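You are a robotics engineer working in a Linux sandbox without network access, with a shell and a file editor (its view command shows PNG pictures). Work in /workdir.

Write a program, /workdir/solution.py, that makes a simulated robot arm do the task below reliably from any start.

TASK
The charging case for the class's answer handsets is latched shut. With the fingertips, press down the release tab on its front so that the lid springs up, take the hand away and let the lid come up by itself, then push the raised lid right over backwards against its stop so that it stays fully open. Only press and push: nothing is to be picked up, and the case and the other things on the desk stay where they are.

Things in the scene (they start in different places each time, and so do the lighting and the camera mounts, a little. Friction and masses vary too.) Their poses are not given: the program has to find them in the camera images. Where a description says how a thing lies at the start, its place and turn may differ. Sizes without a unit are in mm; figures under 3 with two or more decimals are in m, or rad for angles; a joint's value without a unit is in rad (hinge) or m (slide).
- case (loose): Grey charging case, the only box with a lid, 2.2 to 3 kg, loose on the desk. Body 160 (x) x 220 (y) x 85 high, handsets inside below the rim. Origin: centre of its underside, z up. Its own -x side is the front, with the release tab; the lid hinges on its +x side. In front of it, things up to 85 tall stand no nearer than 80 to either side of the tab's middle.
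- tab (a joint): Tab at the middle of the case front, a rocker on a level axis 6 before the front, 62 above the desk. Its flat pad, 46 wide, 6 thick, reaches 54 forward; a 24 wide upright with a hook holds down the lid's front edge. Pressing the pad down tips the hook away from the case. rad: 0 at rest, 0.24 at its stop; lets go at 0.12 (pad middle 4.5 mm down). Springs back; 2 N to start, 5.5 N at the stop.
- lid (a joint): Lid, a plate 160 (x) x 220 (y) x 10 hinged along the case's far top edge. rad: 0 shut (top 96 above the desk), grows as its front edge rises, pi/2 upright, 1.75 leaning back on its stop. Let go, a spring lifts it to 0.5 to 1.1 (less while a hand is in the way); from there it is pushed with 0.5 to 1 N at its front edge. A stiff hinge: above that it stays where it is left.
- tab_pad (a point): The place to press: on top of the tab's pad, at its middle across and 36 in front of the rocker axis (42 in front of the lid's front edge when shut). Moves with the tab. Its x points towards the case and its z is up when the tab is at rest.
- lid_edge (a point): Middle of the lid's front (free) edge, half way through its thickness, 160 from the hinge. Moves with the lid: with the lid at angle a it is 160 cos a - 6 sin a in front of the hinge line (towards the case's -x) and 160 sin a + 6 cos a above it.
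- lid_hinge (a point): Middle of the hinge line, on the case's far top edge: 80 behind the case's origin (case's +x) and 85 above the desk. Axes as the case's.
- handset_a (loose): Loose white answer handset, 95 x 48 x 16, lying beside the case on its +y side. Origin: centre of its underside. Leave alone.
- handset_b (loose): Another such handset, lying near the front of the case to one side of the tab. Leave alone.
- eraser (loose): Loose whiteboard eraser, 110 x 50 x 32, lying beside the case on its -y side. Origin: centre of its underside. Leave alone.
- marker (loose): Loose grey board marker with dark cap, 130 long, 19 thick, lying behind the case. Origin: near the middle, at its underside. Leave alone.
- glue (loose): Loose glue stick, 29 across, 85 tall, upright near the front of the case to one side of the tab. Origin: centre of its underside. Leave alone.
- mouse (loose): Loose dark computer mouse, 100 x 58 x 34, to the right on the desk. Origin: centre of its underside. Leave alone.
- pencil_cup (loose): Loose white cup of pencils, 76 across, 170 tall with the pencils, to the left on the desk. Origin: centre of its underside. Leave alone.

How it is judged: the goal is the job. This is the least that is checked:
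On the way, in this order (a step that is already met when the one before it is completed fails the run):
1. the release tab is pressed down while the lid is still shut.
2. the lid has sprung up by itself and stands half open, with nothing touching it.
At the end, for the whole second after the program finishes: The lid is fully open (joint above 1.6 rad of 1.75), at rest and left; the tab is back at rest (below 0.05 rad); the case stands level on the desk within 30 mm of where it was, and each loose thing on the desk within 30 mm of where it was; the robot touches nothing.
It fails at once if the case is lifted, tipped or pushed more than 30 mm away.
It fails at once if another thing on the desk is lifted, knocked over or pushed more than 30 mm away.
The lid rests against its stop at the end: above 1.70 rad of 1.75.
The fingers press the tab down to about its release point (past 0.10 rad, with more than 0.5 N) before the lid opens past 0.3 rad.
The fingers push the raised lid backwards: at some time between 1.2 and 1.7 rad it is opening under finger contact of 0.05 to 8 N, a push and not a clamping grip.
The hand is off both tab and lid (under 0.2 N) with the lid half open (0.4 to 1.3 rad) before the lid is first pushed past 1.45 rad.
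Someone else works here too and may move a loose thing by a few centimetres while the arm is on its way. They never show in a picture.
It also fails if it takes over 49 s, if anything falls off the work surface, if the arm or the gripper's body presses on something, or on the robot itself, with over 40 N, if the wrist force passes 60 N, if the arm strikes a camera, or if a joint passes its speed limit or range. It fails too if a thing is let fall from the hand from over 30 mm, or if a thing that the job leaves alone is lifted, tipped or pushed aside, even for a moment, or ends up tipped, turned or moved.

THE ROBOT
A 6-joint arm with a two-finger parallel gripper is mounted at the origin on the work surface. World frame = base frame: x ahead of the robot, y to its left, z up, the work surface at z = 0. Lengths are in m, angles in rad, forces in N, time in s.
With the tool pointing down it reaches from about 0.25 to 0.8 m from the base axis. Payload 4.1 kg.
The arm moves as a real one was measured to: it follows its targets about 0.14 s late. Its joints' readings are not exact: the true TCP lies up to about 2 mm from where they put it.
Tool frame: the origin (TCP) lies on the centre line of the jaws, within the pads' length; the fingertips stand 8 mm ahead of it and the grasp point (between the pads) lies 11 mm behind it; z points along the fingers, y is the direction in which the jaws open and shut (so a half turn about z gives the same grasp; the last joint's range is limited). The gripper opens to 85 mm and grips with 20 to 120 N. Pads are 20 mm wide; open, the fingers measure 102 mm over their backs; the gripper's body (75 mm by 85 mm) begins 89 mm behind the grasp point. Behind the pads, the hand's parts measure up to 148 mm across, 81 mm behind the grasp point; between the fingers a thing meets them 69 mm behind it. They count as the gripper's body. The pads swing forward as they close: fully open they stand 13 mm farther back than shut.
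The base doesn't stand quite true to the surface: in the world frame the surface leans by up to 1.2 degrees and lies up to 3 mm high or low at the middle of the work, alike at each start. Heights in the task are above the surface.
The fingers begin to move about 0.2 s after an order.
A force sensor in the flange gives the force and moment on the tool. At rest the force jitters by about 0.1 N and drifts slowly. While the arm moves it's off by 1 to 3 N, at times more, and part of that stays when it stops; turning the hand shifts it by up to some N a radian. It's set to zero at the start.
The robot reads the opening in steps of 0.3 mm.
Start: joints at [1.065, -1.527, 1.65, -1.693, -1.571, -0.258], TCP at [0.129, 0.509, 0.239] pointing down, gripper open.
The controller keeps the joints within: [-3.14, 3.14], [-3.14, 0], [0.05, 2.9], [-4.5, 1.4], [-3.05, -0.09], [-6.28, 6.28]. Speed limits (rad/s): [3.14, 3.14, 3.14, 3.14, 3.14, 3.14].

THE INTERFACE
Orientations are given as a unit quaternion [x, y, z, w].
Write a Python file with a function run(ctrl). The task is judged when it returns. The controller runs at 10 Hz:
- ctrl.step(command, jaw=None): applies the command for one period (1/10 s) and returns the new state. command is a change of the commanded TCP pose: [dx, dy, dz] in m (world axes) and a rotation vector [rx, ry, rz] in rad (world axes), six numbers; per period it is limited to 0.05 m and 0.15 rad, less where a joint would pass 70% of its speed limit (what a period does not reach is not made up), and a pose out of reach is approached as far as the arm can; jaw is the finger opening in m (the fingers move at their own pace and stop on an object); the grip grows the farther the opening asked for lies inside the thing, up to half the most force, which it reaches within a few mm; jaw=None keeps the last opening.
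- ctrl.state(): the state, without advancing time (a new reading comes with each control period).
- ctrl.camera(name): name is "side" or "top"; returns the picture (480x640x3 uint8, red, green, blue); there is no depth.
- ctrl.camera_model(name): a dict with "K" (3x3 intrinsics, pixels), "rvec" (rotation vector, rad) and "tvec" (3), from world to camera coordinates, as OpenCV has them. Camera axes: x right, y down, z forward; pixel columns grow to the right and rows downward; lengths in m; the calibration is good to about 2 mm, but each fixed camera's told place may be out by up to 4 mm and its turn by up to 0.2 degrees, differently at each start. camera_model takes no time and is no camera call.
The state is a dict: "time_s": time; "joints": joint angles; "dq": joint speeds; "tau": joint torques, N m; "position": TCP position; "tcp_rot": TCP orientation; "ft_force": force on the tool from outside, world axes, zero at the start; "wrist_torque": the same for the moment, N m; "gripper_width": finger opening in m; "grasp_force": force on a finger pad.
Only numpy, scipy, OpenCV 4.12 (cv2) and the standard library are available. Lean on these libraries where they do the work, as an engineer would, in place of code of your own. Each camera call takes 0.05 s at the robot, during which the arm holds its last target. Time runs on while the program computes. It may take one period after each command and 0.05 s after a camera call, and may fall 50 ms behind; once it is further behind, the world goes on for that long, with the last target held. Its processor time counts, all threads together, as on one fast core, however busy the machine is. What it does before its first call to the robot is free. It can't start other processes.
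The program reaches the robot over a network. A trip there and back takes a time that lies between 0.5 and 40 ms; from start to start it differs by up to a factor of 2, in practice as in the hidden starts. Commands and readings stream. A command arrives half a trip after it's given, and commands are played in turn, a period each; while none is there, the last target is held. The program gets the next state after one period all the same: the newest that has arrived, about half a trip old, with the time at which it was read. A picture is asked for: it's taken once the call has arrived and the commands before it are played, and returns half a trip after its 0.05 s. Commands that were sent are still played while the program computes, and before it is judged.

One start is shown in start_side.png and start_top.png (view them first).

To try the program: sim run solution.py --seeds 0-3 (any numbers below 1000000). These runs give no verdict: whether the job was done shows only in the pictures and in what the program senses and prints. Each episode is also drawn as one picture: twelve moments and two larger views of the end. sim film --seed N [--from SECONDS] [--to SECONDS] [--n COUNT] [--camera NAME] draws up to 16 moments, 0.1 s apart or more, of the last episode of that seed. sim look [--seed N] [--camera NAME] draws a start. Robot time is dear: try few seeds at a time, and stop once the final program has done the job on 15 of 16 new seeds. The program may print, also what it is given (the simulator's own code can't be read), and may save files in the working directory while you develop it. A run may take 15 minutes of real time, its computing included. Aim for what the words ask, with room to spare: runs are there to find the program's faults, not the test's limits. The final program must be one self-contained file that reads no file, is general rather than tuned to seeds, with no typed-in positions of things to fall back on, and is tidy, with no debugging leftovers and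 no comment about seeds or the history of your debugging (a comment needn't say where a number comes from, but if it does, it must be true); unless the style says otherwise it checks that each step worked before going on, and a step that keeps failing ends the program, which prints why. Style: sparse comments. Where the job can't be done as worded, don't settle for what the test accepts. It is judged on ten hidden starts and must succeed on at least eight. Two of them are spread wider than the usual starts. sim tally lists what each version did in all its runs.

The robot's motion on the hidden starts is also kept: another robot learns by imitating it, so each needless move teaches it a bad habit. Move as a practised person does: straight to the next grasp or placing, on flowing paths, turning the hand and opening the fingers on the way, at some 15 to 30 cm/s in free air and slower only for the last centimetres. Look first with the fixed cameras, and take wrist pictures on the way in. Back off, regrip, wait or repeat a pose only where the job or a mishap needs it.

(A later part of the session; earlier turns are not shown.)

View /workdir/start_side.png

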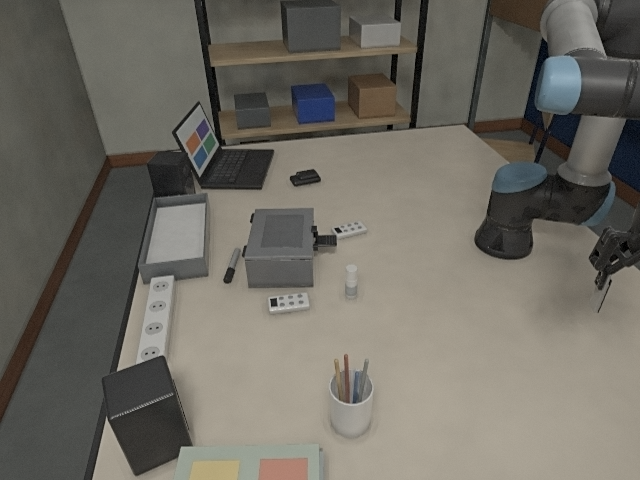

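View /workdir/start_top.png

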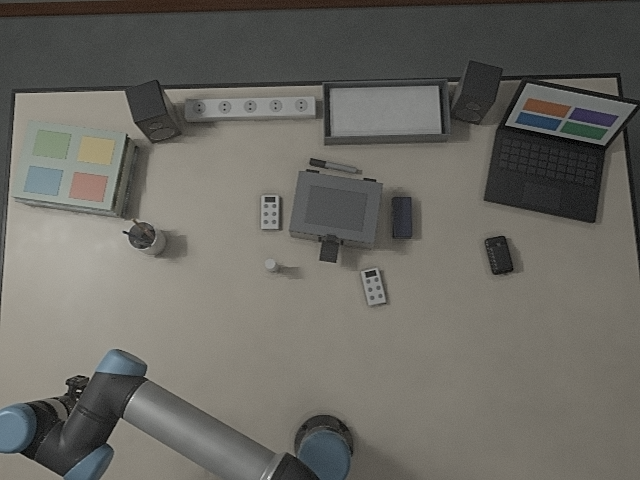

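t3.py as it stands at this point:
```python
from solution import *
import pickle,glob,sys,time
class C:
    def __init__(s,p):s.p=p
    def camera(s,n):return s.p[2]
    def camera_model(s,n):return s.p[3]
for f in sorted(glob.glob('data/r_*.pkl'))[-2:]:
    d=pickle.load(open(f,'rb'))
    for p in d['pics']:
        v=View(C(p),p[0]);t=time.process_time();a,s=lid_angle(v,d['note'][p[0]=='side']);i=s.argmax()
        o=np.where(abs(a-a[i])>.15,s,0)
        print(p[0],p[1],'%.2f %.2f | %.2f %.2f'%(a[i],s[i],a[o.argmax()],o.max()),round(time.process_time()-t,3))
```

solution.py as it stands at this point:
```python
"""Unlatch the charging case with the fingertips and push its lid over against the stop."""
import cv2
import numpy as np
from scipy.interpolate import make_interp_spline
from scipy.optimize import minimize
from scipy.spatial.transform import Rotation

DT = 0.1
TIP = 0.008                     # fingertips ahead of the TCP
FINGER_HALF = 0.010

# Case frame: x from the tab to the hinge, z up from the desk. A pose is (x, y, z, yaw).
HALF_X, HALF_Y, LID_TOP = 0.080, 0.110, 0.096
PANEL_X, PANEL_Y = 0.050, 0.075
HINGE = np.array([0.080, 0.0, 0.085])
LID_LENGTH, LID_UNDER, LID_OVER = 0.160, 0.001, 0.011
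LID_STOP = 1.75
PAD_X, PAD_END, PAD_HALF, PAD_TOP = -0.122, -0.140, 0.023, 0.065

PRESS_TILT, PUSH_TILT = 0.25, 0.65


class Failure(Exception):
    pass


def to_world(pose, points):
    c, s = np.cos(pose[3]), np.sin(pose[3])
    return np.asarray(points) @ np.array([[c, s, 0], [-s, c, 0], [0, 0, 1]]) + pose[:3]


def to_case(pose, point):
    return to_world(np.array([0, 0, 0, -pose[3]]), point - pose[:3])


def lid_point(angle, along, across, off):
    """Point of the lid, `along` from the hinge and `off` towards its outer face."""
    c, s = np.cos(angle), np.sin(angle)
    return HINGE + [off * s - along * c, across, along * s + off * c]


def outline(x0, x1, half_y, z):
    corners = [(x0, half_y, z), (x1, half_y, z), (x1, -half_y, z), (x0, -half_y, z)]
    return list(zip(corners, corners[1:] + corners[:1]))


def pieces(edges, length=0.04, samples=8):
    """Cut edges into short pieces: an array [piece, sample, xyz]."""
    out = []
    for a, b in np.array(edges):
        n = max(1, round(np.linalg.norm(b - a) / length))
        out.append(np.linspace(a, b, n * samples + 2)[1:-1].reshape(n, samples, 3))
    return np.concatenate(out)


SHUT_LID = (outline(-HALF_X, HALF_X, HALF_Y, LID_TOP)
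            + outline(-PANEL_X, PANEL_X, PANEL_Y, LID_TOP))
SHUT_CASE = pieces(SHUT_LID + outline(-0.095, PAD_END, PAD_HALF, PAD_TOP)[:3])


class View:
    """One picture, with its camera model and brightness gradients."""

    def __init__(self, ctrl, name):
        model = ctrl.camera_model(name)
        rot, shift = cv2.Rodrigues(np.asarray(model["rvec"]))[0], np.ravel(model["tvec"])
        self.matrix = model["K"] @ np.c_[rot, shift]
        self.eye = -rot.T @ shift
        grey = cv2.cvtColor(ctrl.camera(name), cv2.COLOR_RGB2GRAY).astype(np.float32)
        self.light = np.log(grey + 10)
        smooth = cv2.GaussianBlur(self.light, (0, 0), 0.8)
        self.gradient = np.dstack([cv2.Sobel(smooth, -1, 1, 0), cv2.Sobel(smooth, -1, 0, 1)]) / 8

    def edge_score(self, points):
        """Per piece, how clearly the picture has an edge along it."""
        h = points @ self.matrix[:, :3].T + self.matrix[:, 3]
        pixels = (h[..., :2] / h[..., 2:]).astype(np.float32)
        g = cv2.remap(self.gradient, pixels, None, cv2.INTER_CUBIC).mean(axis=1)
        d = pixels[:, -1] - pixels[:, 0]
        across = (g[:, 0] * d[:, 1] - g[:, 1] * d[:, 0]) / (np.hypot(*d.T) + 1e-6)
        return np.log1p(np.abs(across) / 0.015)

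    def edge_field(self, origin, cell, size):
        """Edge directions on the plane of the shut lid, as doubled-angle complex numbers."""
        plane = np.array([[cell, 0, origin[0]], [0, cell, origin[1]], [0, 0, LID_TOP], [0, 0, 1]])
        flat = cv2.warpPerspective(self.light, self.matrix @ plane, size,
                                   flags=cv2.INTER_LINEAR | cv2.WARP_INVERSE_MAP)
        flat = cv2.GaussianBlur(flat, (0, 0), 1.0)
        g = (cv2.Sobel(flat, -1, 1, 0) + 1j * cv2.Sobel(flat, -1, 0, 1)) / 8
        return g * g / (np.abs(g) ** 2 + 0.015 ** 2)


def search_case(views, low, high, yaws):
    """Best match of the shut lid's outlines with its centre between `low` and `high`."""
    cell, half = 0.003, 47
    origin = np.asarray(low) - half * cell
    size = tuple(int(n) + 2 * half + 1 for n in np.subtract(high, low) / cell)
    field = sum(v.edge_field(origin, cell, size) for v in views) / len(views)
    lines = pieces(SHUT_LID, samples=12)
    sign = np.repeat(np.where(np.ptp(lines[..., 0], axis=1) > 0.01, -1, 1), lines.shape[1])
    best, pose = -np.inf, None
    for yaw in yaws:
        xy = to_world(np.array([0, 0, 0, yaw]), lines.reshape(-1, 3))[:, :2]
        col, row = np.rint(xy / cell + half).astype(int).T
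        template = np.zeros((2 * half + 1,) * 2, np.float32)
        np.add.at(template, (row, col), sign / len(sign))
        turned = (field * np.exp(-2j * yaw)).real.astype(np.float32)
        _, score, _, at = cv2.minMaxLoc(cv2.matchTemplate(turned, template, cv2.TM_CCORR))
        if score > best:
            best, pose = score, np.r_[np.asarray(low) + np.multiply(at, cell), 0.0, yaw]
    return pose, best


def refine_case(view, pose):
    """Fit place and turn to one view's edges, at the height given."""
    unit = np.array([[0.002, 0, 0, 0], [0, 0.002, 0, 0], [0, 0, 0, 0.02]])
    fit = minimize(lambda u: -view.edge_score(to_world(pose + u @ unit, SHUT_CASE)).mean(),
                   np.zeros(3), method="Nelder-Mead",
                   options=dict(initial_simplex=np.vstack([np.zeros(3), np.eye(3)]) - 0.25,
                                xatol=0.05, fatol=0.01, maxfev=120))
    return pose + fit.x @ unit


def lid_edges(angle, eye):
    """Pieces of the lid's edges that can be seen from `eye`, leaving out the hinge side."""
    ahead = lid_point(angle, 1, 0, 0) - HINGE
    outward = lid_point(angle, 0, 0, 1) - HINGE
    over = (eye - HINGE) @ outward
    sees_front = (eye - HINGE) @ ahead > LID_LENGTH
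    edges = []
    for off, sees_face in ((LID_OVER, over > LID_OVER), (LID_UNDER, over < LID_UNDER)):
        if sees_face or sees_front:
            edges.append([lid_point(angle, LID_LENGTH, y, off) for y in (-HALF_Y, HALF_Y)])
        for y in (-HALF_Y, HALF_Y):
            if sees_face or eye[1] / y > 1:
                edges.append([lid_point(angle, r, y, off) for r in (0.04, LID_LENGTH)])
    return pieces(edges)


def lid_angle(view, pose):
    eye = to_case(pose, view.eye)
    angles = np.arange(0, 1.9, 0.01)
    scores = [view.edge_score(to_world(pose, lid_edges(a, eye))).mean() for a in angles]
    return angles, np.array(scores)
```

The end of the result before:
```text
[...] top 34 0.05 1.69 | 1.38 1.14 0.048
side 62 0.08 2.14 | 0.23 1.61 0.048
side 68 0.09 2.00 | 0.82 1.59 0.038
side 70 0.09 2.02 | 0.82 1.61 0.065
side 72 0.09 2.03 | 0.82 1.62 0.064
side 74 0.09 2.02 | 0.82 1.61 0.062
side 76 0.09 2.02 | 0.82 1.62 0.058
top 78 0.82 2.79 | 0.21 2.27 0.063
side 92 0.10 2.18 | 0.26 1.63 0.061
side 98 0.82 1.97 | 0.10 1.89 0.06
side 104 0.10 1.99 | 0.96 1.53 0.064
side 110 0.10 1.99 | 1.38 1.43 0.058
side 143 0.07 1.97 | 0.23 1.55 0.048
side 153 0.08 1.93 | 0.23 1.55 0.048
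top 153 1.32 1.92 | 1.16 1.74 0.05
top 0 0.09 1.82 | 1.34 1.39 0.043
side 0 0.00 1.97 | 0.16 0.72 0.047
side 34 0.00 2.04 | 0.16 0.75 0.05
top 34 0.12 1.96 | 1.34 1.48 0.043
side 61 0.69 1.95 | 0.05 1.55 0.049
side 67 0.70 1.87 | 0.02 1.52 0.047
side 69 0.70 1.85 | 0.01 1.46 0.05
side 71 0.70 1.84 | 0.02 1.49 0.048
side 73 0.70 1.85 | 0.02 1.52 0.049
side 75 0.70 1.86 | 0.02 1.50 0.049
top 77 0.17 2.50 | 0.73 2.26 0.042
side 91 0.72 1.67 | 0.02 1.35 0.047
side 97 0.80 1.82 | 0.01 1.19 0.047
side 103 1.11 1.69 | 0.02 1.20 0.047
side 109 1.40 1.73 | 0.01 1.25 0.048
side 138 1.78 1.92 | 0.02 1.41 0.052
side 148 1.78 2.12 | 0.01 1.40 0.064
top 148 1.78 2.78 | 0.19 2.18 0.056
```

```bash
cd /workdir; python3 - <<'E'
s=open('vision_part.py').read()
s=s.replace('''    return HINGE + [off * s - along * c, across, along * s + off * c]
''','''    xyz = np.broadcast_arrays(off * s - along * c, across, along * s + off * c)
    return HINGE + np.stack(xyz, axis=-1)
''')
s=s.replace('''    def edge_score(self, points):
        """Per piece, how clearly the picture has an edge along it."""
        h = points @ self.matrix[:, :3].T + self.matrix[:, 3]
        pixels = (h[..., :2] / h[..., 2:]).astype(np.float32)
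''','''    def project(self, points):
        h = points @ self.matrix[:, :3].T + self.matrix[:, 3]
        return (h[..., :2] / h[..., 2:]).astype(np.float32)

    def unevenness(self, points):
        """Per row of points, how much their brightness varies."""
        light = cv2.remap(self.light, self.project(points), None, cv2.INTER_LINEAR)
        return np.abs(light - np.median(light, axis=1, keepdims=True)).mean(axis=1)

    def edge_score(self, points):
        """Per piece, how clearly the picture has an edge along it."""
        pixels = self.project(points)
''')
open('vision_part.py','w').write(s)
E
cat > lid_part.py <<'E'


def lid_scores(view, pose, angles):
    """Per angle, how well a plain plate with the lid's outline explains the picture."""
    eye = to_case(pose, view.eye)
    eye_along = (lid_point(angles, 1, 0, 0) - HINGE) @ (eye - HINGE)
    eye_off = (lid_point(angles, 0, 0, 1) - HINGE) @ (eye - HINGE)
    total, count = 0, 0
    for off, sees_face in ((LID_OVER, eye_off > LID_OVER), (LID_UNDER, eye_off < LID_UNDER)):
        sees_sides = (eye[1] > HALF_Y, eye_along > LID_LENGTH, eye[1] < -HALF_Y)
        for edge, sees_side in zip(outline(0.04, LID_LENGTH, HALF_Y, off), sees_sides):
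            points = lid_point(angles[:, None, None], *np.moveaxis(pieces([edge]), -1, 0))
            score = view.edge_score(to_world(pose, points.reshape(-1, *points.shape[2:])))
            seen = sees_face | sees_side
            total += seen * score.reshape(len(angles), -1).sum(axis=1)
            count += seen * points.shape[1]
    along, across = np.meshgrid(np.linspace(0.04, 0.15, 10), np.linspace(-0.1, 0.1, 14))
    face = lid_point(angles[:, None], along.ravel(), across.ravel(), (LID_OVER + LID_UNDER) / 2)
    return total / count - 4 * view.unevenness(to_world(pose, face))
E
cat vision_part.py lid_part.py > solution.py; cat > t3.py <<'E'
from solution import *
import pickle,glob,sys,time
class C:
    def __init__(s,p):s.p=p
    def camera(s,n):return s.p[2]
    def camera_model(s,n):return s.p[3]
for f in sorted(glob.glob('data/r_*.pkl'))[:2]:
    d=pickle.load(open(f,'rb'))
    for p in d['pics']:
        v=View(C(p),p[0]);t=time.process_time();a=np.arange(0,1.9,.01);s=lid_scores(v,d['note'][p[0]=='side'],a);i=s.argmax()
        o=np.where(abs(a-a[i])>.15,s,0)
        print(p[0],p[1],'%.2f %.2f | %.2f %.2f'%(a[i],s[i],a[o.argmax()],o.max()),round(time.process_time()-t,3))
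E
python3 t3.py
```

```text
top 0 0.04 1.59 | 0.20 1.10 0.007
side 0 0.00 1.18 | 1.25 0.35 0.006
side 34 0.00 1.27 | 0.16 0.40 0.006
top 34 0.05 1.46 | 0.20 0.88 0.007
side 62 0.81 1.17 | 0.08 0.66 0.006
side 68 0.82 1.34 | 0.07 0.59 0.006
side 70 0.82 1.36 | 0.07 0.59 0.007
side 72 0.82 1.36 | 0.08 0.61 0.007
side 74 0.82 1.36 | 0.07 0.61 0.007
side 76 0.82 1.37 | 0.07 0.62 0.007
top 78 0.82 2.52 | 1.38 1.12 0.008
side 92 0.82 1.35 | 0.07 0.78 0.007
side 98 0.82 1.64 | 0.07 0.59 0.006
side 104 1.09 1.04 | 0.07 0.54 0.006
side 110 1.39 0.96 | 1.16 0.61 0.007
side 143 1.79 1.09 | 0.07 0.60 0.007
side 153 1.80 1.25 | 0.08 0.63 0.006
top 153 1.80 1.35 | 1.32 1.07 0.007
top 0 0.09 1.60 | 0.42 0.62 0.007
side 0 0.00 1.76 | 0.16 0.41 0.007
side 34 0.00 1.84 | 0.16 0.46 0.007
top 34 0.12 1.76 | 0.45 0.72 0.007
side 61 0.69 1.73 | 0.05 0.84 0.007
side 67 0.70 1.65 | 0.02 0.73 0.006
side 69 0.70 1.62 | 0.02 0.72 0.006
side 71 0.70 1.62 | 0.02 0.76 0.007
side 73 0.70 1.63 | 0.02 0.79 0.006
side 75 0.70 1.64 | 0.02 0.76 0.007
top 77 0.73 2.03 | 1.32 0.94 0.007
side 91 0.72 1.45 | 0.54 0.57 0.007
side 97 0.81 1.61 | 0.62 0.53 0.006
side 103 1.11 1.53 | 0.88 0.42 0.006
side 109 1.40 1.47 | 1.58 0.26 0.009
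side 138 1.78 1.63 | 1.63 0.00 0.007
side 148 1.78 1.84 | 1.63 0.00 0.006
top 148 1.78 2.55 | 1.62 0.68 0.007
```

```bash
cd /workdir; python3 - <<'E'
s=open('vision_part.py').read()+open('lid_part.py').read()
s=s.replace("import make_interp_spline","import BSpline")
s=s.replace("FINGER_HALF = 0.010\n","FINGER_HALF = 0.010\nTRIES = 3\n")
s=s.replace("PRESS_TILT, PUSH_TILT = 0.25, 0.65\n",'''PRESS_TILT, PUSH_TILT = 0.25, 0.65      # fingers lean towards the hinge
HOVER, CREEP_FROM, CREEP_TO = 0.122, 0.083, 0.052
PRESS_DEPTH = 0.007                     # past first touch: beyond the release, short of the stop
FREE_SPEED, PUSH_SPEED, LOOK_SPEED = 0.28, 0.15, 0.06
PRESS_SPEED, STOP_SPEED, ACCELERATION = 0.015, 0.010, 0.55
TOUCH_FORCE, STOP_FORCE, BUMP_FORCE = 1.3, 2.5, 7.0
''')
s+='''

class Case:
    """The case's pose. Each camera keeps its own fit, which absorbs its calibration error."""

    def __init__(self, ctrl):
        self.ctrl = ctrl
        for _ in range(TRIES):
            views = [View(ctrl, name) for name in ("top", "side")]
            rough, score = search_case(views, (0.35, -0.4), (0.8, 0.4), np.linspace(-1.2, 1.2, 49))
            if score > 0.4:
                self.fits = np.array([refine_case(view, rough) for view in views])
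                return
        raise Failure("the shut case is not to be seen")

    @property
    def pose(self):
        return self.fits.mean(axis=0)

    def has_moved(self):
        """Find the shut case again from the side, and follow it if it has been moved."""
        old = self.fits[1]
        for _ in range(TRIES):
            view = View(self.ctrl, "side")
            rough, score = search_case([view], old[:2] - 0.09, old[:2] + 0.09,
                                       old[3] + np.linspace(-0.4, 0.4, 17))
            if score > 0.4:
                change = refine_case(view, rough) - old
                moved = np.linalg.norm(change[:2]) > 0.004 or abs(change[3]) > 0.03
                if moved:
                    self.fits = self.fits + change
                return moved
        raise Failure("lost sight of the shut case")

    def lid_angle(self):
        angles = np.arange(0, 1.9, 0.01)
        for _ in range(TRIES):
            views = [View(self.ctrl, name) for name in ("top", "side")]
            scores = np.mean([lid_scores(v, fit, angles) for v, fit in zip(views, self.fits)], axis=0)
            if scores.max() > 0.7:
                return angles[scores.argmax()]
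        raise Failure("cannot make out the lid")

    def hand(self, x, z, tilt):
        """Hand pose with the fingertips at (x, z) in the case's middle plane."""
        return np.r_[to_world(self.pose, [x, 0, z]), self.pose[3], tilt]

    def hand_at_lid(self, angle):
        """Hand pose whose leading fingertip edge meets the lid's inner face at this angle."""
        along = np.interp(angle, [0.6, 1.5], [0.146, 0.135])
        x, _, z = lid_point(angle, along, 0, LID_UNDER - FINGER_HALF * np.sin(angle + PUSH_TILT))
        return self.hand(x, max(z, HOVER), PUSH_TILT)


class Arm:
    """Moves the shut fingers. A hand pose is the fingertips' (x, y, z), then yaw and tilt."""

    def __init__(self, ctrl):
        self.ctrl = ctrl
        self.state = ctrl.state()
        self.tcp = np.array(self.state["position"])
        self.rot = Rotation.from_quat(self.state["tcp_rot"])
        yaw, pitch, _ = self.rot.as_euler("ZYX")
        self.hand = np.r_[self.tip(), yaw, -pitch]
        self.forces = [np.array(self.state["ft_force"])]

    def tip(self):
        return self.state["position"] + Rotation.from_quat(self.state["tcp_rot"]).apply([0, 0, TIP])

    def recent_force(self):
        """The sensor's offset changes as the arm moves, so contact is judged against this."""
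        return np.median(self.forces[-5:], axis=0)

    def step(self, hand):
        """Go to a hand pose in one period; returns the force."""
        rot = Rotation.from_euler("ZYX", [hand[3], -hand[4], np.pi])
        tcp = hand[:3] - rot.apply([0, 0, TIP])
        self.state = self.ctrl.step(np.r_[tcp - self.tcp, (rot * self.rot.inv()).as_rotvec()], jaw=0.0)
        self.hand, self.tcp, self.rot = hand, tcp, rot
        self.forces.append(np.array(self.state["ft_force"]))
        return self.forces[-1]

    def glide(self, guides, speed, start=0.0, end=0.0, limit=BUMP_FORCE):
        """Follow a smooth curve shaped by the guide poses; False if it met something."""
        points = np.vstack([self.hand, guides])
        k = min(3, len(points) - 1)
        knots = np.r_[np.zeros(k), np.linspace(0, 1, len(points) - k + 1), np.ones(k)]
        curve, u = BSpline(knots, points, k), np.linspace(0, 1, 400)
        ds = np.linalg.norm(np.diff(curve(u), axis=0) * [1, 1, 1, 0.1, 0.1], axis=1) + 1e-9
        s = np.cumsum(ds) - ds / 2
        v = np.sqrt(np.minimum(start ** 2 + 2 * ACCELERATION * s,
                               end ** 2 + 2 * ACCELERATION * (ds.sum() - s)))
        t = np.r_[0, np.cumsum(ds / np.minimum(v, speed))]
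        times = np.linspace(0, t[-1], int(np.ceil(t[-1] / DT)) + 1)[1:]
        for hand in curve(np.interp(times, t, u)):
            before = self.recent_force()
            if np.linalg.norm(self.step(hand) - before) > limit:
                return False
        return True


def reach_tab(arm, case):
    """Arrive over the tab, checking there that the case is still where it was seen."""
    for _ in range(TRIES + 1):
        goal = case.hand(PAD_X, HOVER, PRESS_TILT)
        distance = np.linalg.norm(goal[:2] - arm.hand[:2])
        over = goal + [0, 0, min(0.09, 0.3 * distance), 0, 0]
        midway = (arm.hand + over) / 2
        if not arm.glide([midway, over, goal], FREE_SPEED, end=LOOK_SPEED, limit=2 * BUMP_FORCE):
            arm.glide([arm.hand + [0, 0, 0.04, 0, 0]], PUSH_SPEED, limit=np.inf)
            raise Failure("met something on the way to the tab")
        if not case.has_moved():
            return
    raise Failure("the case keeps moving")


def press_tab(arm, case, depth):
    """Feel for the pad, press it `depth` farther and take the hand away."""
    if arm.glide([case.hand(PAD_X, CREEP_FROM, PRESS_TILT)], PUSH_SPEED, LOOK_SPEED, PRESS_SPEED):
        touch, floor = None, CREEP_TO
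        while arm.hand[2] > floor + 1e-6:
            if touch is None:
                free = arm.recent_force()
            down = min(PRESS_SPEED * DT, arm.hand[2] - floor)
            push = (arm.step(arm.hand - [0, 0, down, 0, 0]) - free)[2]
            if push > BUMP_FORCE:
                break
            if push < TOUCH_FORCE * (1 if touch is None else 0.7):
                touch, floor = None, CREEP_TO
            elif touch is None:
                touch = arm.tip()[2]
                floor = touch - depth
        else:
            arm.step(arm.hand)
    clear = case.hand(PAD_X - 0.004, HOVER, (PRESS_TILT + PUSH_TILT) / 2)
    arm.glide([arm.hand + [0, 0, 0.02, 0, 0], clear], FREE_SPEED, end=LOOK_SPEED, limit=np.inf)


def push_lid(arm, case, angle):
    """Carry the lid along its arc until the stop is felt, then let go; True if it was felt."""
    slow_from, felt = LID_STOP - 0.04, False
    first = min(angle, slow_from) - 0.25
    arc = [case.hand_at_lid(a) for a in np.linspace(first, slow_from, int((slow_from - first) / 0.1) + 2)]
    if arm.glide(arc, PUSH_SPEED, LOOK_SPEED, STOP_SPEED):
        forward = to_world(case.pose * [0, 0, 0, 1], [1, 0, 0])
        for a in np.arange(slow_from, LID_STOP + 0.12, STOP_SPEED * DT / 0.14)[1:]:
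            before = arm.recent_force()
            if (before - arm.step(case.hand_at_lid(a))) @ forward > STOP_FORCE:
                felt = True
                break
    x, _, z = to_case(case.pose, arm.hand[:3])
    arm.glide([case.hand(x - 0.06, z + 0.015, PUSH_TILT)], FREE_SPEED, LOOK_SPEED, limit=np.inf)
    return felt


def unlatch(arm, case):
    for attempt in range(TRIES):
        reach_tab(arm, case)
        press_tab(arm, case, PRESS_DEPTH + 0.002 * attempt)
        angle = case.lid_angle()
        if 0.2 < angle < 0.45:
            for _ in range(5):
                arm.step(arm.hand)
            angle = case.lid_angle()
        if angle > 0.35:
            print(f"The lid sprang up to {angle:.2f} rad.")
            return angle
        print("The lid did not come up.")
    raise Failure("pressing the tab does not release the lid")


def open_fully(arm, case, angle):
    for _ in range(TRIES):
        felt = push_lid(arm, case, angle)
        angle = case.lid_angle()
        print(f"The lid stands at {angle:.2f} rad; its stop was {'' if felt else 'not '}felt.")
        if angle > (1.705 if felt else LID_STOP):
            return
    raise Failure("the lid does not reach its stop")


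def run(ctrl):
    try:
        case = Case(ctrl)
        arm = Arm(ctrl)
        open_fully(arm, case, unlatch(arm, case))
    except Failure as reason:
        print(f"Stopped: {reason}.")
'''
open('solution.py','w').write(s)
w=open('wrap.py').read()
w=w.replace("    r=Rec()\n","""    r=Rec(); r.note=[]
    def spy(name):
        f=getattr(Case,name)
        def g(self,*a):
            out=f(self,*a); r.note.append((name,len(r.log),self.fits.copy(),out)); return out
        setattr(Case,name,g)
    for n in('__init__','has_moved','lid_angle'): spy(n)
""")
open('wrap.py','w').write(w)
E
mkdir -p old; mv data/r_* old/
cat > rep.py <<'E'
from solution import *
import pickle,glob,sys
np.set_printoptions(precision=1,suppress=True,linewidth=200,floatmode='fixed')
class C:
    def __init__(s,p):s.p=p
    def camera(s,n):return s.p[2]
    def camera_model(s,n):return s.p[3]
n=int(sys.argv[1]);rows=[]
for f in sorted(glob.glob('data/r_*.pkl'))[-n:]:
    d=pickle.load(open(f,'rb'));N=d['note'];fits=N[-1][2];pose=fits.mean(0)
    L=np.array([to_case(pose,s['position']+Rotation.from_quat(s['tcp_rot']).apply([0,0,TIP])) for c,s in d['log']])*1000
    F=np.array([to_case(pose*[0,0,0,1],s['ft_force']) for c,s in d['log']])
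    Q=np.array([s['joints'] for c,s in d['log']])
    i=L[:,2].argmin();j=L[:,0].argmax();b=np.median(F[i-13:i-8],0);k=i-10+np.argmax(F[i-10:i+1,2]-b[2]>1.3)
    sc=[];A=np.arange(0,1.9,.01)
    for p in d['pics'][-4:]:
        s=lid_scores(View(C(p),p[0]),fits[int(p[0]=='side')],A);sc.append('%.2f/%.1f'%(A[s.argmax()],s.max()))
    print(f[-10:-4],'pose',(pose*1000)[[0,1,3]].round().astype(int),'dcam',((fits[1]-fits[0])*1000)[:2],'moved',((fits-N[0][2])[0]*1000)[[0,1,3]],'touch %.1f bot %.1f F %.1f | stop x %.1f F %.1f | q3 %.2f'%(L[k,2],L[i,2],(F[i-3:i+3,2]-b[2]).max(),L[j,0],-(F[j-2:j+2,0]-np.median(F[j-7:j-2,0])).min(),Q[:,2].max()),*sc)
    if len(sys.argv)>2:
        for i,(c,s) in enumerate(d['log']):print(i,'%.2f'%s['time_s'],L[i],'v%.0f'%(np.linalg.norm(c[:3])*1e4),F[i],'*'*sum(p[1]==i for p in d['pics']))
    rows.append(np.vstack([p[2][130:370,170:410,::-1] if p[0]=='side' else p[2][90:330,200:440,::-1] for p in [d['pics'][k] for k in(1,2,-3,-1,0,-2)]]))
cv2.imwrite('z.png',np.hstack(rows))
E
cat solution.py wrap.py > dev.py; sim run dev.py --seeds 0-3; python3 rep.py 4; python3 rep.py 1 v
```

```text
seed 0: ran (10.54 s, 0.05 s of it while the program computed)
  peaks (forces smoothed over 0.04 s; joint_speed as a share of its limit): {'wrist_N': 7.17, 'joint_speed': 0.2}
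  printed:
    The lid sprang up to 0.81 rad.
    The lid stands at 1.80 rad; its stop was felt.
    /workdir/data/r_1799217525466.pkl
seed 1: ran (10.48 s, 0.06 s of it while the program computed)
  peaks (forces smoothed over 0.04 s; joint_speed as a share of its limit): {'wrist_N': 8.41, 'joint_speed': 0.2}
  printed:
    The lid sprang up to 0.78 rad.
    The lid stands at 1.77 rad; its stop was felt.
    /workdir/data/r_1799217524451.pkl
seed 2: ran (10.5 s, 0.07 s of it while the program computed)
  peaks (forces smoothed over 0.04 s; joint_speed as a share of its limit): {'wrist_N': 7.96, 'joint_speed': 0.25}
  printed:
    The lid sprang up to 0.73 rad.
    The lid stands at 1.78 rad; its stop was felt.
    /workdir/data/r_1799217526780.pkl
seed 3: ran (11.63 s, 0.05 s of it while the program computed)
  peaks (forces smoothed over 0.04 s; joint_speed as a share of its limit): {'wrist_N': 7.86, 'joint_speed': 0.29}
  printed:
    The lid sprang up to 0.74 rad.
    The lid stands at 1.78 rad; its stop was felt.
    /workdir/data/r_1799217527773.pkl
seed 0 drawn, picture: /workdir/pics/film_14_0.png
seed 1 drawn, picture: /workdir/pics/film_14_1.png
seed 2 drawn, picture: /workdir/pics/film_14_2.png
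seed 3 drawn, picture: /workdir/pics/film_14_3.png
4 run
524451 pose [580 193 177] dcam [ 5.6 -7.2] moved [0.0 0.0 0.0] touch 70.4 bot 63.7 F 3.4 | stop x 103.7 F 7.0 | q3 2.37 0.77/2.2 0.79/1.9 1.72/2.4 1.77/1.3
525466 pose [ 519   18 -564] dcam [-4.6  0.8] moved [0.0 0.0 0.0] touch 71.7 bot 65.1 F 3.4 | stop x 103.5 F 5.7 | q3 2.40 0.81/2.5 0.81/1.3 1.80/1.4 1.80/1.0
526780 pose [553  58 134] dcam [-0.3 -0.8] moved [-0.5  6.7 14.3] touch 70.3 bot 63.6 F 3.4 | stop x 98.4 F 6.6 | q3 2.49 0.72/1.6 0.74/1.6 1.78/1.6 1.77/1.8
527773 pose [ 599 -125  284] dcam [-1.1 -1.5] moved [0.0 0.0 0.0] touch 67.3 bot 62.2 F 2.9 | stop x 104.5 F 6.4 | q3 2.25 0.74/1.7 0.74/1.8 1.78/2.1 1.78/1.5
527773 pose [ 599 -125  284] dcam [-1.1 -1.5] moved [0.0 0.0 0.0] touch 67.3 bot 62.2 F 2.9 | stop x 104.5 F 6.4 | q3 2.25 0.74/1.7 0.74/1.8 1.78/2.1 1.78/1.5
0 0.28 [-273.8  740.4  231.1] v46 [-0.3  0.5 -0.3] **
1 0.38 [-273.2  737.4  231.0] v93 [ 0.1  1.2 -0.8] 
2 0.48 [-271.7  730.3  230.9] v145 [-0.3 -0.3 -0.1] 
3 0.58 [-269.1  718.3  230.6] v197 [-0.6  2.3  0.1] 
4 0.68 [-265.5  701.4  230.2] v248 [ 0.1  1.7 -0.2] 
5 0.78 [-260.9  679.6  229.8] v270 [-0.8  1.1 -2.0] 
6 0.88 [-255.6  654.6  229.2] v270 [ 0.8  1.5 -0.4] 
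7 0.98 [-250.2  628.6  228.5] v270 [ 0.5  0.4 -0.7] 
8 1.08 [-244.8  602.2  227.8] v270 [ 0.2 -1.0 -2.3] 
9 1.18 [-239.4  575.9  226.9] v270 [ 0.2 -1.0 -0.9] 
10 1.28 [-234.0  549.5  226.0] v270 [ 0.5 -0.4 -0.6] 
11 1.38 [-228.5  523.1  225.1] v270 [-0.8 -0.3  1.0] 
12 1.48 [-223.1  496.7  224.1] v270 [ 1.0 -0.7 -1.2] 
13 1.58 [-217.7  470.4  223.0] v270 [-1.5 -0.6  0.8] 
14 1.68 [-212.3  444.1  221.8] v270 [ 1.9 -0.6  0.8] 
15 1.78 [-206.9  417.8  220.5] v269 [ 0.3 -0.5 -0.4] 
16 1.88 [-201.5  391.5  219.0] v269 [-0.5 -1.4 -2.2] 
17 1.98 [-196.1  365.2  217.5] v269 [ 0.7 -1.0  0.1] 
18 2.08 [-190.6  338.9  215.8] v269 [-1.0  0.4  0.8] 
19 2.18 [-185.3  312.6  213.9] v269 [-0.2 -0.7 -0.7] 
20 2.28 [-179.9  286.3  211.9] v269 [ 1.4 -0.7  0.1] 
21 2.38 [-174.5  260.0  209.5] v269 [-0.7  0.5  1.6] 
22 2.48 [-169.1  233.7  206.9] v269 [-0.7 -1.4 -0.3] 
23 2.58 [-163.7  207.5  204.0] v269 [ 0.3 -1.6 -1.7] 
24 2.68 [-158.4  181.3  200.6] v269 [ 0.4 -1.0 -1.4] 
25 2.78 [-153.1  155.1  196.6] v269 [-0.4 -2.2 -0.0] 
26 2.88 [-147.8  129.1  192.0] v269 [-0.6 -1.4 -0.6] 
27 2.98 [-142.5  103.2  186.5] v269 [-0.1 -1.1 -0.3] 
28 3.08 [-137.3   77.6  179.7] v269 [-2.6 -0.6 -0.7] 
29 3.18 [-132.3   52.8  171.1] v238 [-0.6 -1.1 -0.3] 
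30 3.28 [-128.0   31.0  160.4] v186 [ 1.2 -2.6  0.1] 
31 3.38 [-124.8   14.8  148.2] v135 [-1.2 -2.8  0.0] 
32 3.48 [-123.1    5.4  136.2] v84 [ 0.2 -1.7  0.3] 
33 3.65 [-122.2    0.6  123.3] v70 [-0.1 -2.2  0.6] *
34 3.75 [-122.0    0.0  117.6] v108 [-0.2 -1.0  1.1] 
35 3.85 [-121.9   -0.1  108.7] v109 [-0.7 -1.9  0.5] 
36 3.95 [-121.9   -0.1   98.4] v71 [ 0.3 -1.5  0.3] 
37 4.05 [-122.0    0.0   90.1] v32 [-0.6 -1.8  0.3] 
38 4.15 [-122.0    0.0   85.1] v15 [ 0.2 -1.9 -0.3] 
39 4.25 [-122.0    0.0   82.5] v15 [-0.1 -1.5  0.3] 
40 4.35 [-122.0    0.0   80.8] v15 [-0.7 -1.8  0.0] 
41 4.45 [-122.0    0.0   79.2] v15 [-0.6 -1.6  0.8] 
42 4.55 [-122.0   -0.0   77.7] v15 [-0.3 -1.4  0.6] 
43 4.65 [-122.0   -0.0   76.2] v15 [-0.1 -1.3  0.6] 
44 4.75 [-122.0    0.0   74.7] v15 [-0.1 -1.6  0.5] 
45 4.85 [-122.0   -0.0   73.2] v15 [-0.3 -0.9 -0.0] 
46 4.95 [-122.0    0.0   71.7] v15 [-0.8 -1.1  0.4] 
47 5.05 [-122.0    0.0   70.2] v15 [-0.1 -1.7 -0.0] 
48 5.15 [-122.0   -0.1   68.8] v15 [-0.8 -1.2  1.9] 
49 5.25 [-122.0   -0.1   67.3] v15 [-1.5 -1.2  2.3] 
50 5.35 [-122.0   -0.0   65.8] v15 [-1.3 -0.8  2.7] 
51 5.45 [-122.0   -0.0   64.3] v15 [-1.5 -0.8  3.4] 
52 5.55 [-122.0   -0.0   62.9] v2 [-1.2 -1.1  2.9] 
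53 5.65 [-122.0   -0.0   62.2] v0 [-0.9 -0.6  3.5] 
54 5.75 [-122.0   -0.0   62.2] v29 [-0.8 -0.6  3.4] 
55 5.85 [-122.1    0.0   64.2] v81 [-1.4 -1.0  1.8] 
56 5.95 [-122.1    0.0   70.2] v129 [ 0.8 -1.7 -0.4] 
57 6.05 [-122.6    0.1   80.6] v162 [-0.3 -2.0  0.2] 
58 6.15 [-123.5    0.0   94.7] v124 [-0.7 -2.1 -0.4] 
59 6.25 [-124.7   -0.0  107.9] v75 [-0.9 -0.7  0.8] 
60 6.49 [-125.4   -0.1  121.6] v84 [-0.9 -1.7 -0.0] **
61 6.59 [-120.2   -0.1  123.8] v126 [-0.5 -1.4  1.0] 
62 6.69 [-110.4   -0.1  127.3] v137 [-0.6 -0.3 -0.4] 
63 6.79 [-98.3  -0.2 131.6] v137 [-0.1 -1.4 -0.9] 
64 6.89 [-85.4  -0.2 136.3] v138 [-0.4 -2.0 -1.2] 
65 6.99 [-72.5  -0.2 141.5] v138 [ 0.6 -2.1 -0.8] 
66 7.09 [-60.1  -0.1 147.6] v140 [ 0.6 -1.8 -0.1] 
67 7.19 [-49.5  -0.1 156.2] v144 [-1.0 -1.9 -0.5] 
68 7.29 [-39.9  -0.2 166.8] v144 [-1.5 -1.9 -0.3] 
69 7.39 [-30.0  -0.2 177.3] v144 [-1.6 -1.8 -0.6] 
70 7.49 [-19.3  -0.2 187.0] v144 [-0.4 -2.0  0.8] 
71 7.59 [ -7.8  -0.2 195.6] v144 [-1.3 -1.6  0.4] 
72 7.69 [  4.6  -0.2 202.9] v144 [-1.9 -1.9  0.1] 
73 7.79 [ 17.6  -0.3 208.9] v144 [-2.3 -2.4  1.0] 
74 7.89 [ 31.2  -0.2 213.5] v144 [-1.9 -2.0  2.2] 
75 7.99 [ 45.2  -0.3 216.8] v144 [-2.3 -1.3  1.2] 
76 8.09 [ 59.4  -0.2 218.7] v136 [-0.8 -1.4  1.4] 
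77 8.19 [ 73.0  -0.2 219.6] v90 [-1.4 -2.3  0.6] 
78 8.29 [ 83.5  -0.1 219.6] v40 [-1.0 -1.2  0.9] 
79 8.39 [ 89.8  -0.0 219.4] v10 [-1.4 -2.4  0.7] 
80 8.49 [ 92.6   0.0 219.3] v10 [-1.2 -1.7 -0.4] 
81 8.59 [ 94.1   0.0 219.2] v10 [-1.1 -1.5 -0.3] 
82 8.69 [ 95.2   0.0 219.1] v10 [-1.1 -1.2 -0.0] 
83 8.79 [ 96.3   0.0 219.0] v10 [-1.1 -1.2  0.1] 
84 8.89 [ 97.3  -0.0 218.9] v10 [-1.1 -1.3 -0.3] 
85 8.99 [ 98.3   0.0 218.8] v10 [-0.9 -1.4  0.0] 
86 9.09 [ 99.3   0.0 218.6] v10 [-1.3 -1.3  0.0] 
87 9.19 [100.3   0.0 218.5] v10 [-1.4 -1.6  0.2] 
88 9.29 [101.3   0.0 218.3] v10 [-1.7 -1.5  0.3] 
89 9.39 [102.3   0.0 218.1] v10 [-1.8 -1.5 -0.2] 
90 9.49 [103.3   0.0 218.0] v10 [-1.6 -1.6  0.1] 
91 9.59 [104.2  -0.0 217.7] v10 [-7.8 -0.6  2.5] 
92 9.69 [104.5  -0.2 217.8] v82 [-2.4 -1.6  0.9] 
93 9.79 [100.0   0.0 218.9] v132 [ 0.3 -0.9  0.3] 
94 9.89 [ 89.8  -0.0 221.5] v168 [ 0.9 -2.1  0.3] 
95 9.99 [ 75.9  -0.1 225.1] v129 [-0.3 -1.8 -1.4] 
96 10.09 [ 62.7  -0.2 228.5] v79 [-0.2 -1.3  0.2] 
97 10.19 [ 53.3  -0.2 230.9] v29 [-0.6 -1.3  0.4]
```

View /workdir/z.png

```bash
cd /workdir; sim film --seed 2 --from 5.0 --to 9.5 --n 16 --camera side
```

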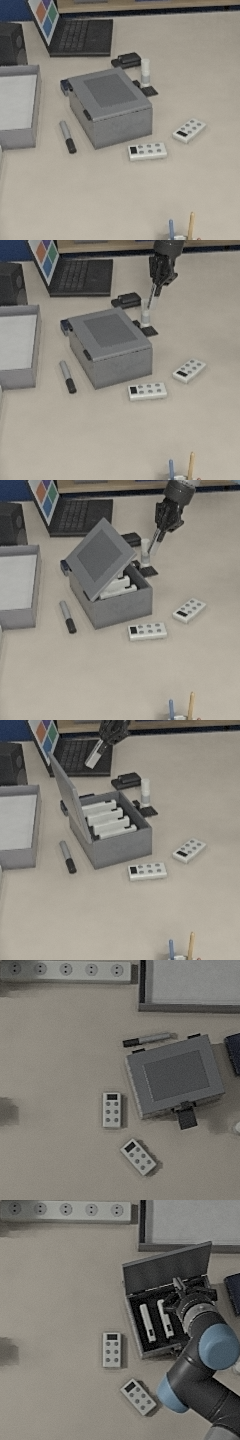

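```text
picture: /workdir/pics/part_0_2.png
```

View /workdir/pics/part_0_2.png

```bash
cd /workdir; cat > t4.py <<'E'
from solution import *
import pickle,glob,sys
np.set_printoptions(precision=1,suppress=True,linewidth=200,floatmode='fixed')
class C:
    def __init__(s,p):s.p=p
    def camera(s,n):return s.p[2]
    def camera_model(s,n):return s.p[3]
out=[]
for f in sorted(glob.glob('data/r_*.pkl')):
    d=pickle.load(open(f,'rb'));fit=d['note'][0][2]
    ims=[]
    for p in d['pics'][:3]:
        v=View(C(p),p[0]);P=fit[int(p[0]=='side')]
        print(f[-10:],p[0],np.array([v.edge_score(to_world(P+[0,dy*.001,0,0],SHUT_CASE)).mean()*10 for dy in range(-12,13,2)]))
        im=cv2.resize(p[2][...,::-1],None,fx=4,fy=4,interpolation=cv2.INTER_CUBIC)
        q=(v.project(to_world(P,SHUT_CASE))[:,::3].reshape(-1,2)*4+1.5).round().astype(int)
        for a in q:cv2.circle(im,tuple(map(int,a)),1,(0,0,255),-1)
        c=q.mean(0).astype(int);ims.append(im[c[1]-220:c[1]+220,c[0]-240:c[0]+240])
    out.append(np.vstack(ims))
cv2.imwrite('z.png',np.hstack(out))
E
python3 t4.py
```

View /workdir/z.png

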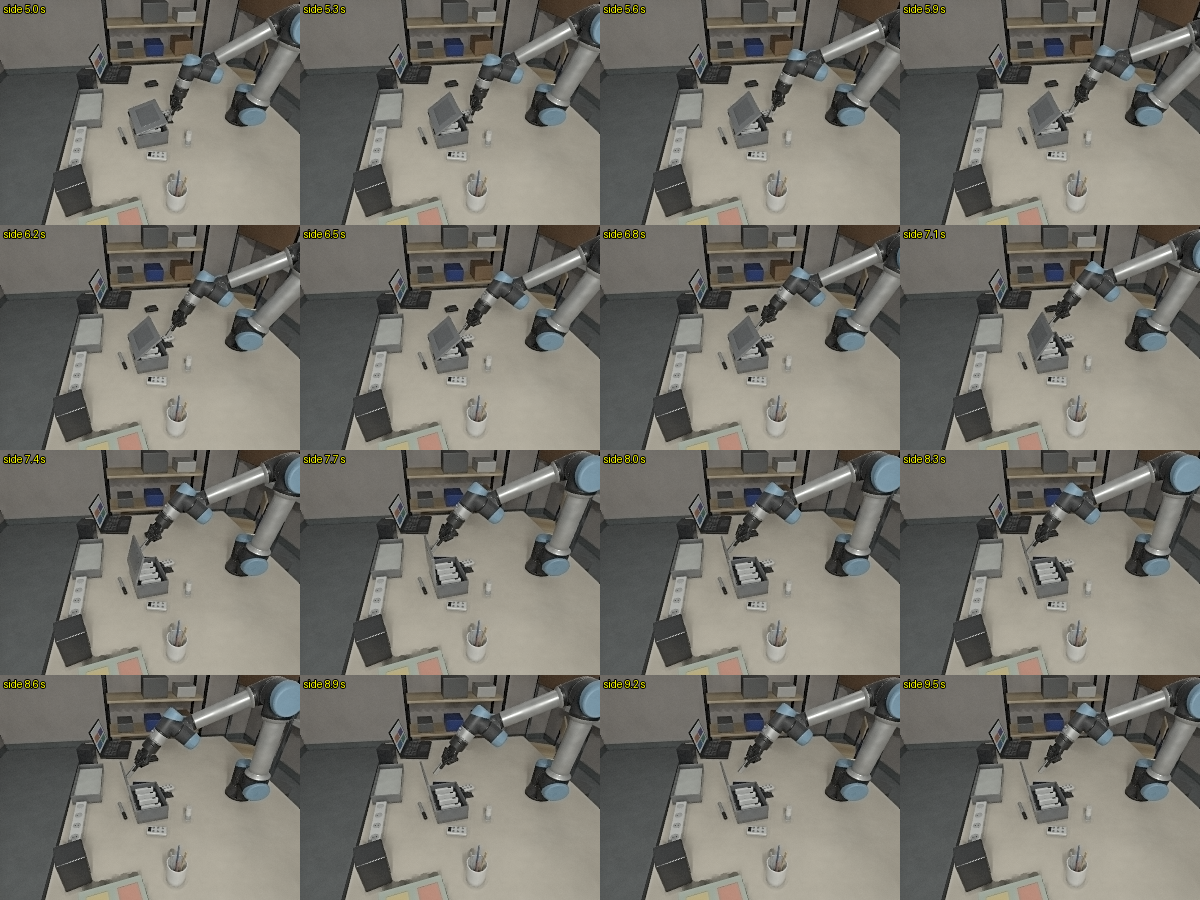

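```text
524451.pkl top [ 8.7  9.2 10.0 10.4 12.5 15.7 17.0 15.7 13.5 11.0 10.1  9.5  9.5]
524451.pkl side [10.4 11.0 11.5 12.9 15.0 16.8 17.6 17.0 15.6 13.4 10.6 10.0 10.0]
524451.pkl side [10.5 11.0 11.3 12.9 15.3 17.0 17.7 17.2 15.8 13.5 10.9 10.1  9.8]
525466.pkl top [ 7.7  7.5  8.3 11.2 14.6 17.5 18.8 17.4 14.6 10.2  7.3  5.4  4.8]
525466.pkl side [ 9.7 11.1 12.5 13.3 14.2 15.3 15.8 14.9 14.2 12.3 10.0  8.0  5.9]
525466.pkl side [ 9.7 11.3 12.6 13.4 14.0 15.1 15.5 15.2 14.5 12.6 10.5  8.4  6.4]
526780.pkl top [ 9.7 10.2 11.2 11.7 15.2 16.8 17.5 16.0 14.2 11.8 11.1 10.7 10.3]
526780.pkl side [ 9.9 10.4 11.1 12.3 14.0 15.4 15.9 15.5 15.1 15.3 15.3 14.2 12.4]
526780.pkl side [10.8 11.2 11.8 12.7 14.5 15.9 16.3 16.7 15.9 16.1 15.9 14.7 12.7]
527773.pkl top [ 6.9  7.7  8.6  9.3 11.7 15.4 17.0 15.9 15.2 13.3 13.0 11.9 10.7]
527773.pkl side [ 9.3  9.7 11.1 13.0 14.9 16.1 16.5 16.4 16.3 16.1 16.0 15.2 13.8]
527773.pkl side [ 9.3  9.7 11.4 13.4 15.0 16.2 16.7 16.5 16.4 16.1 16.1 15.3 14.0]
```

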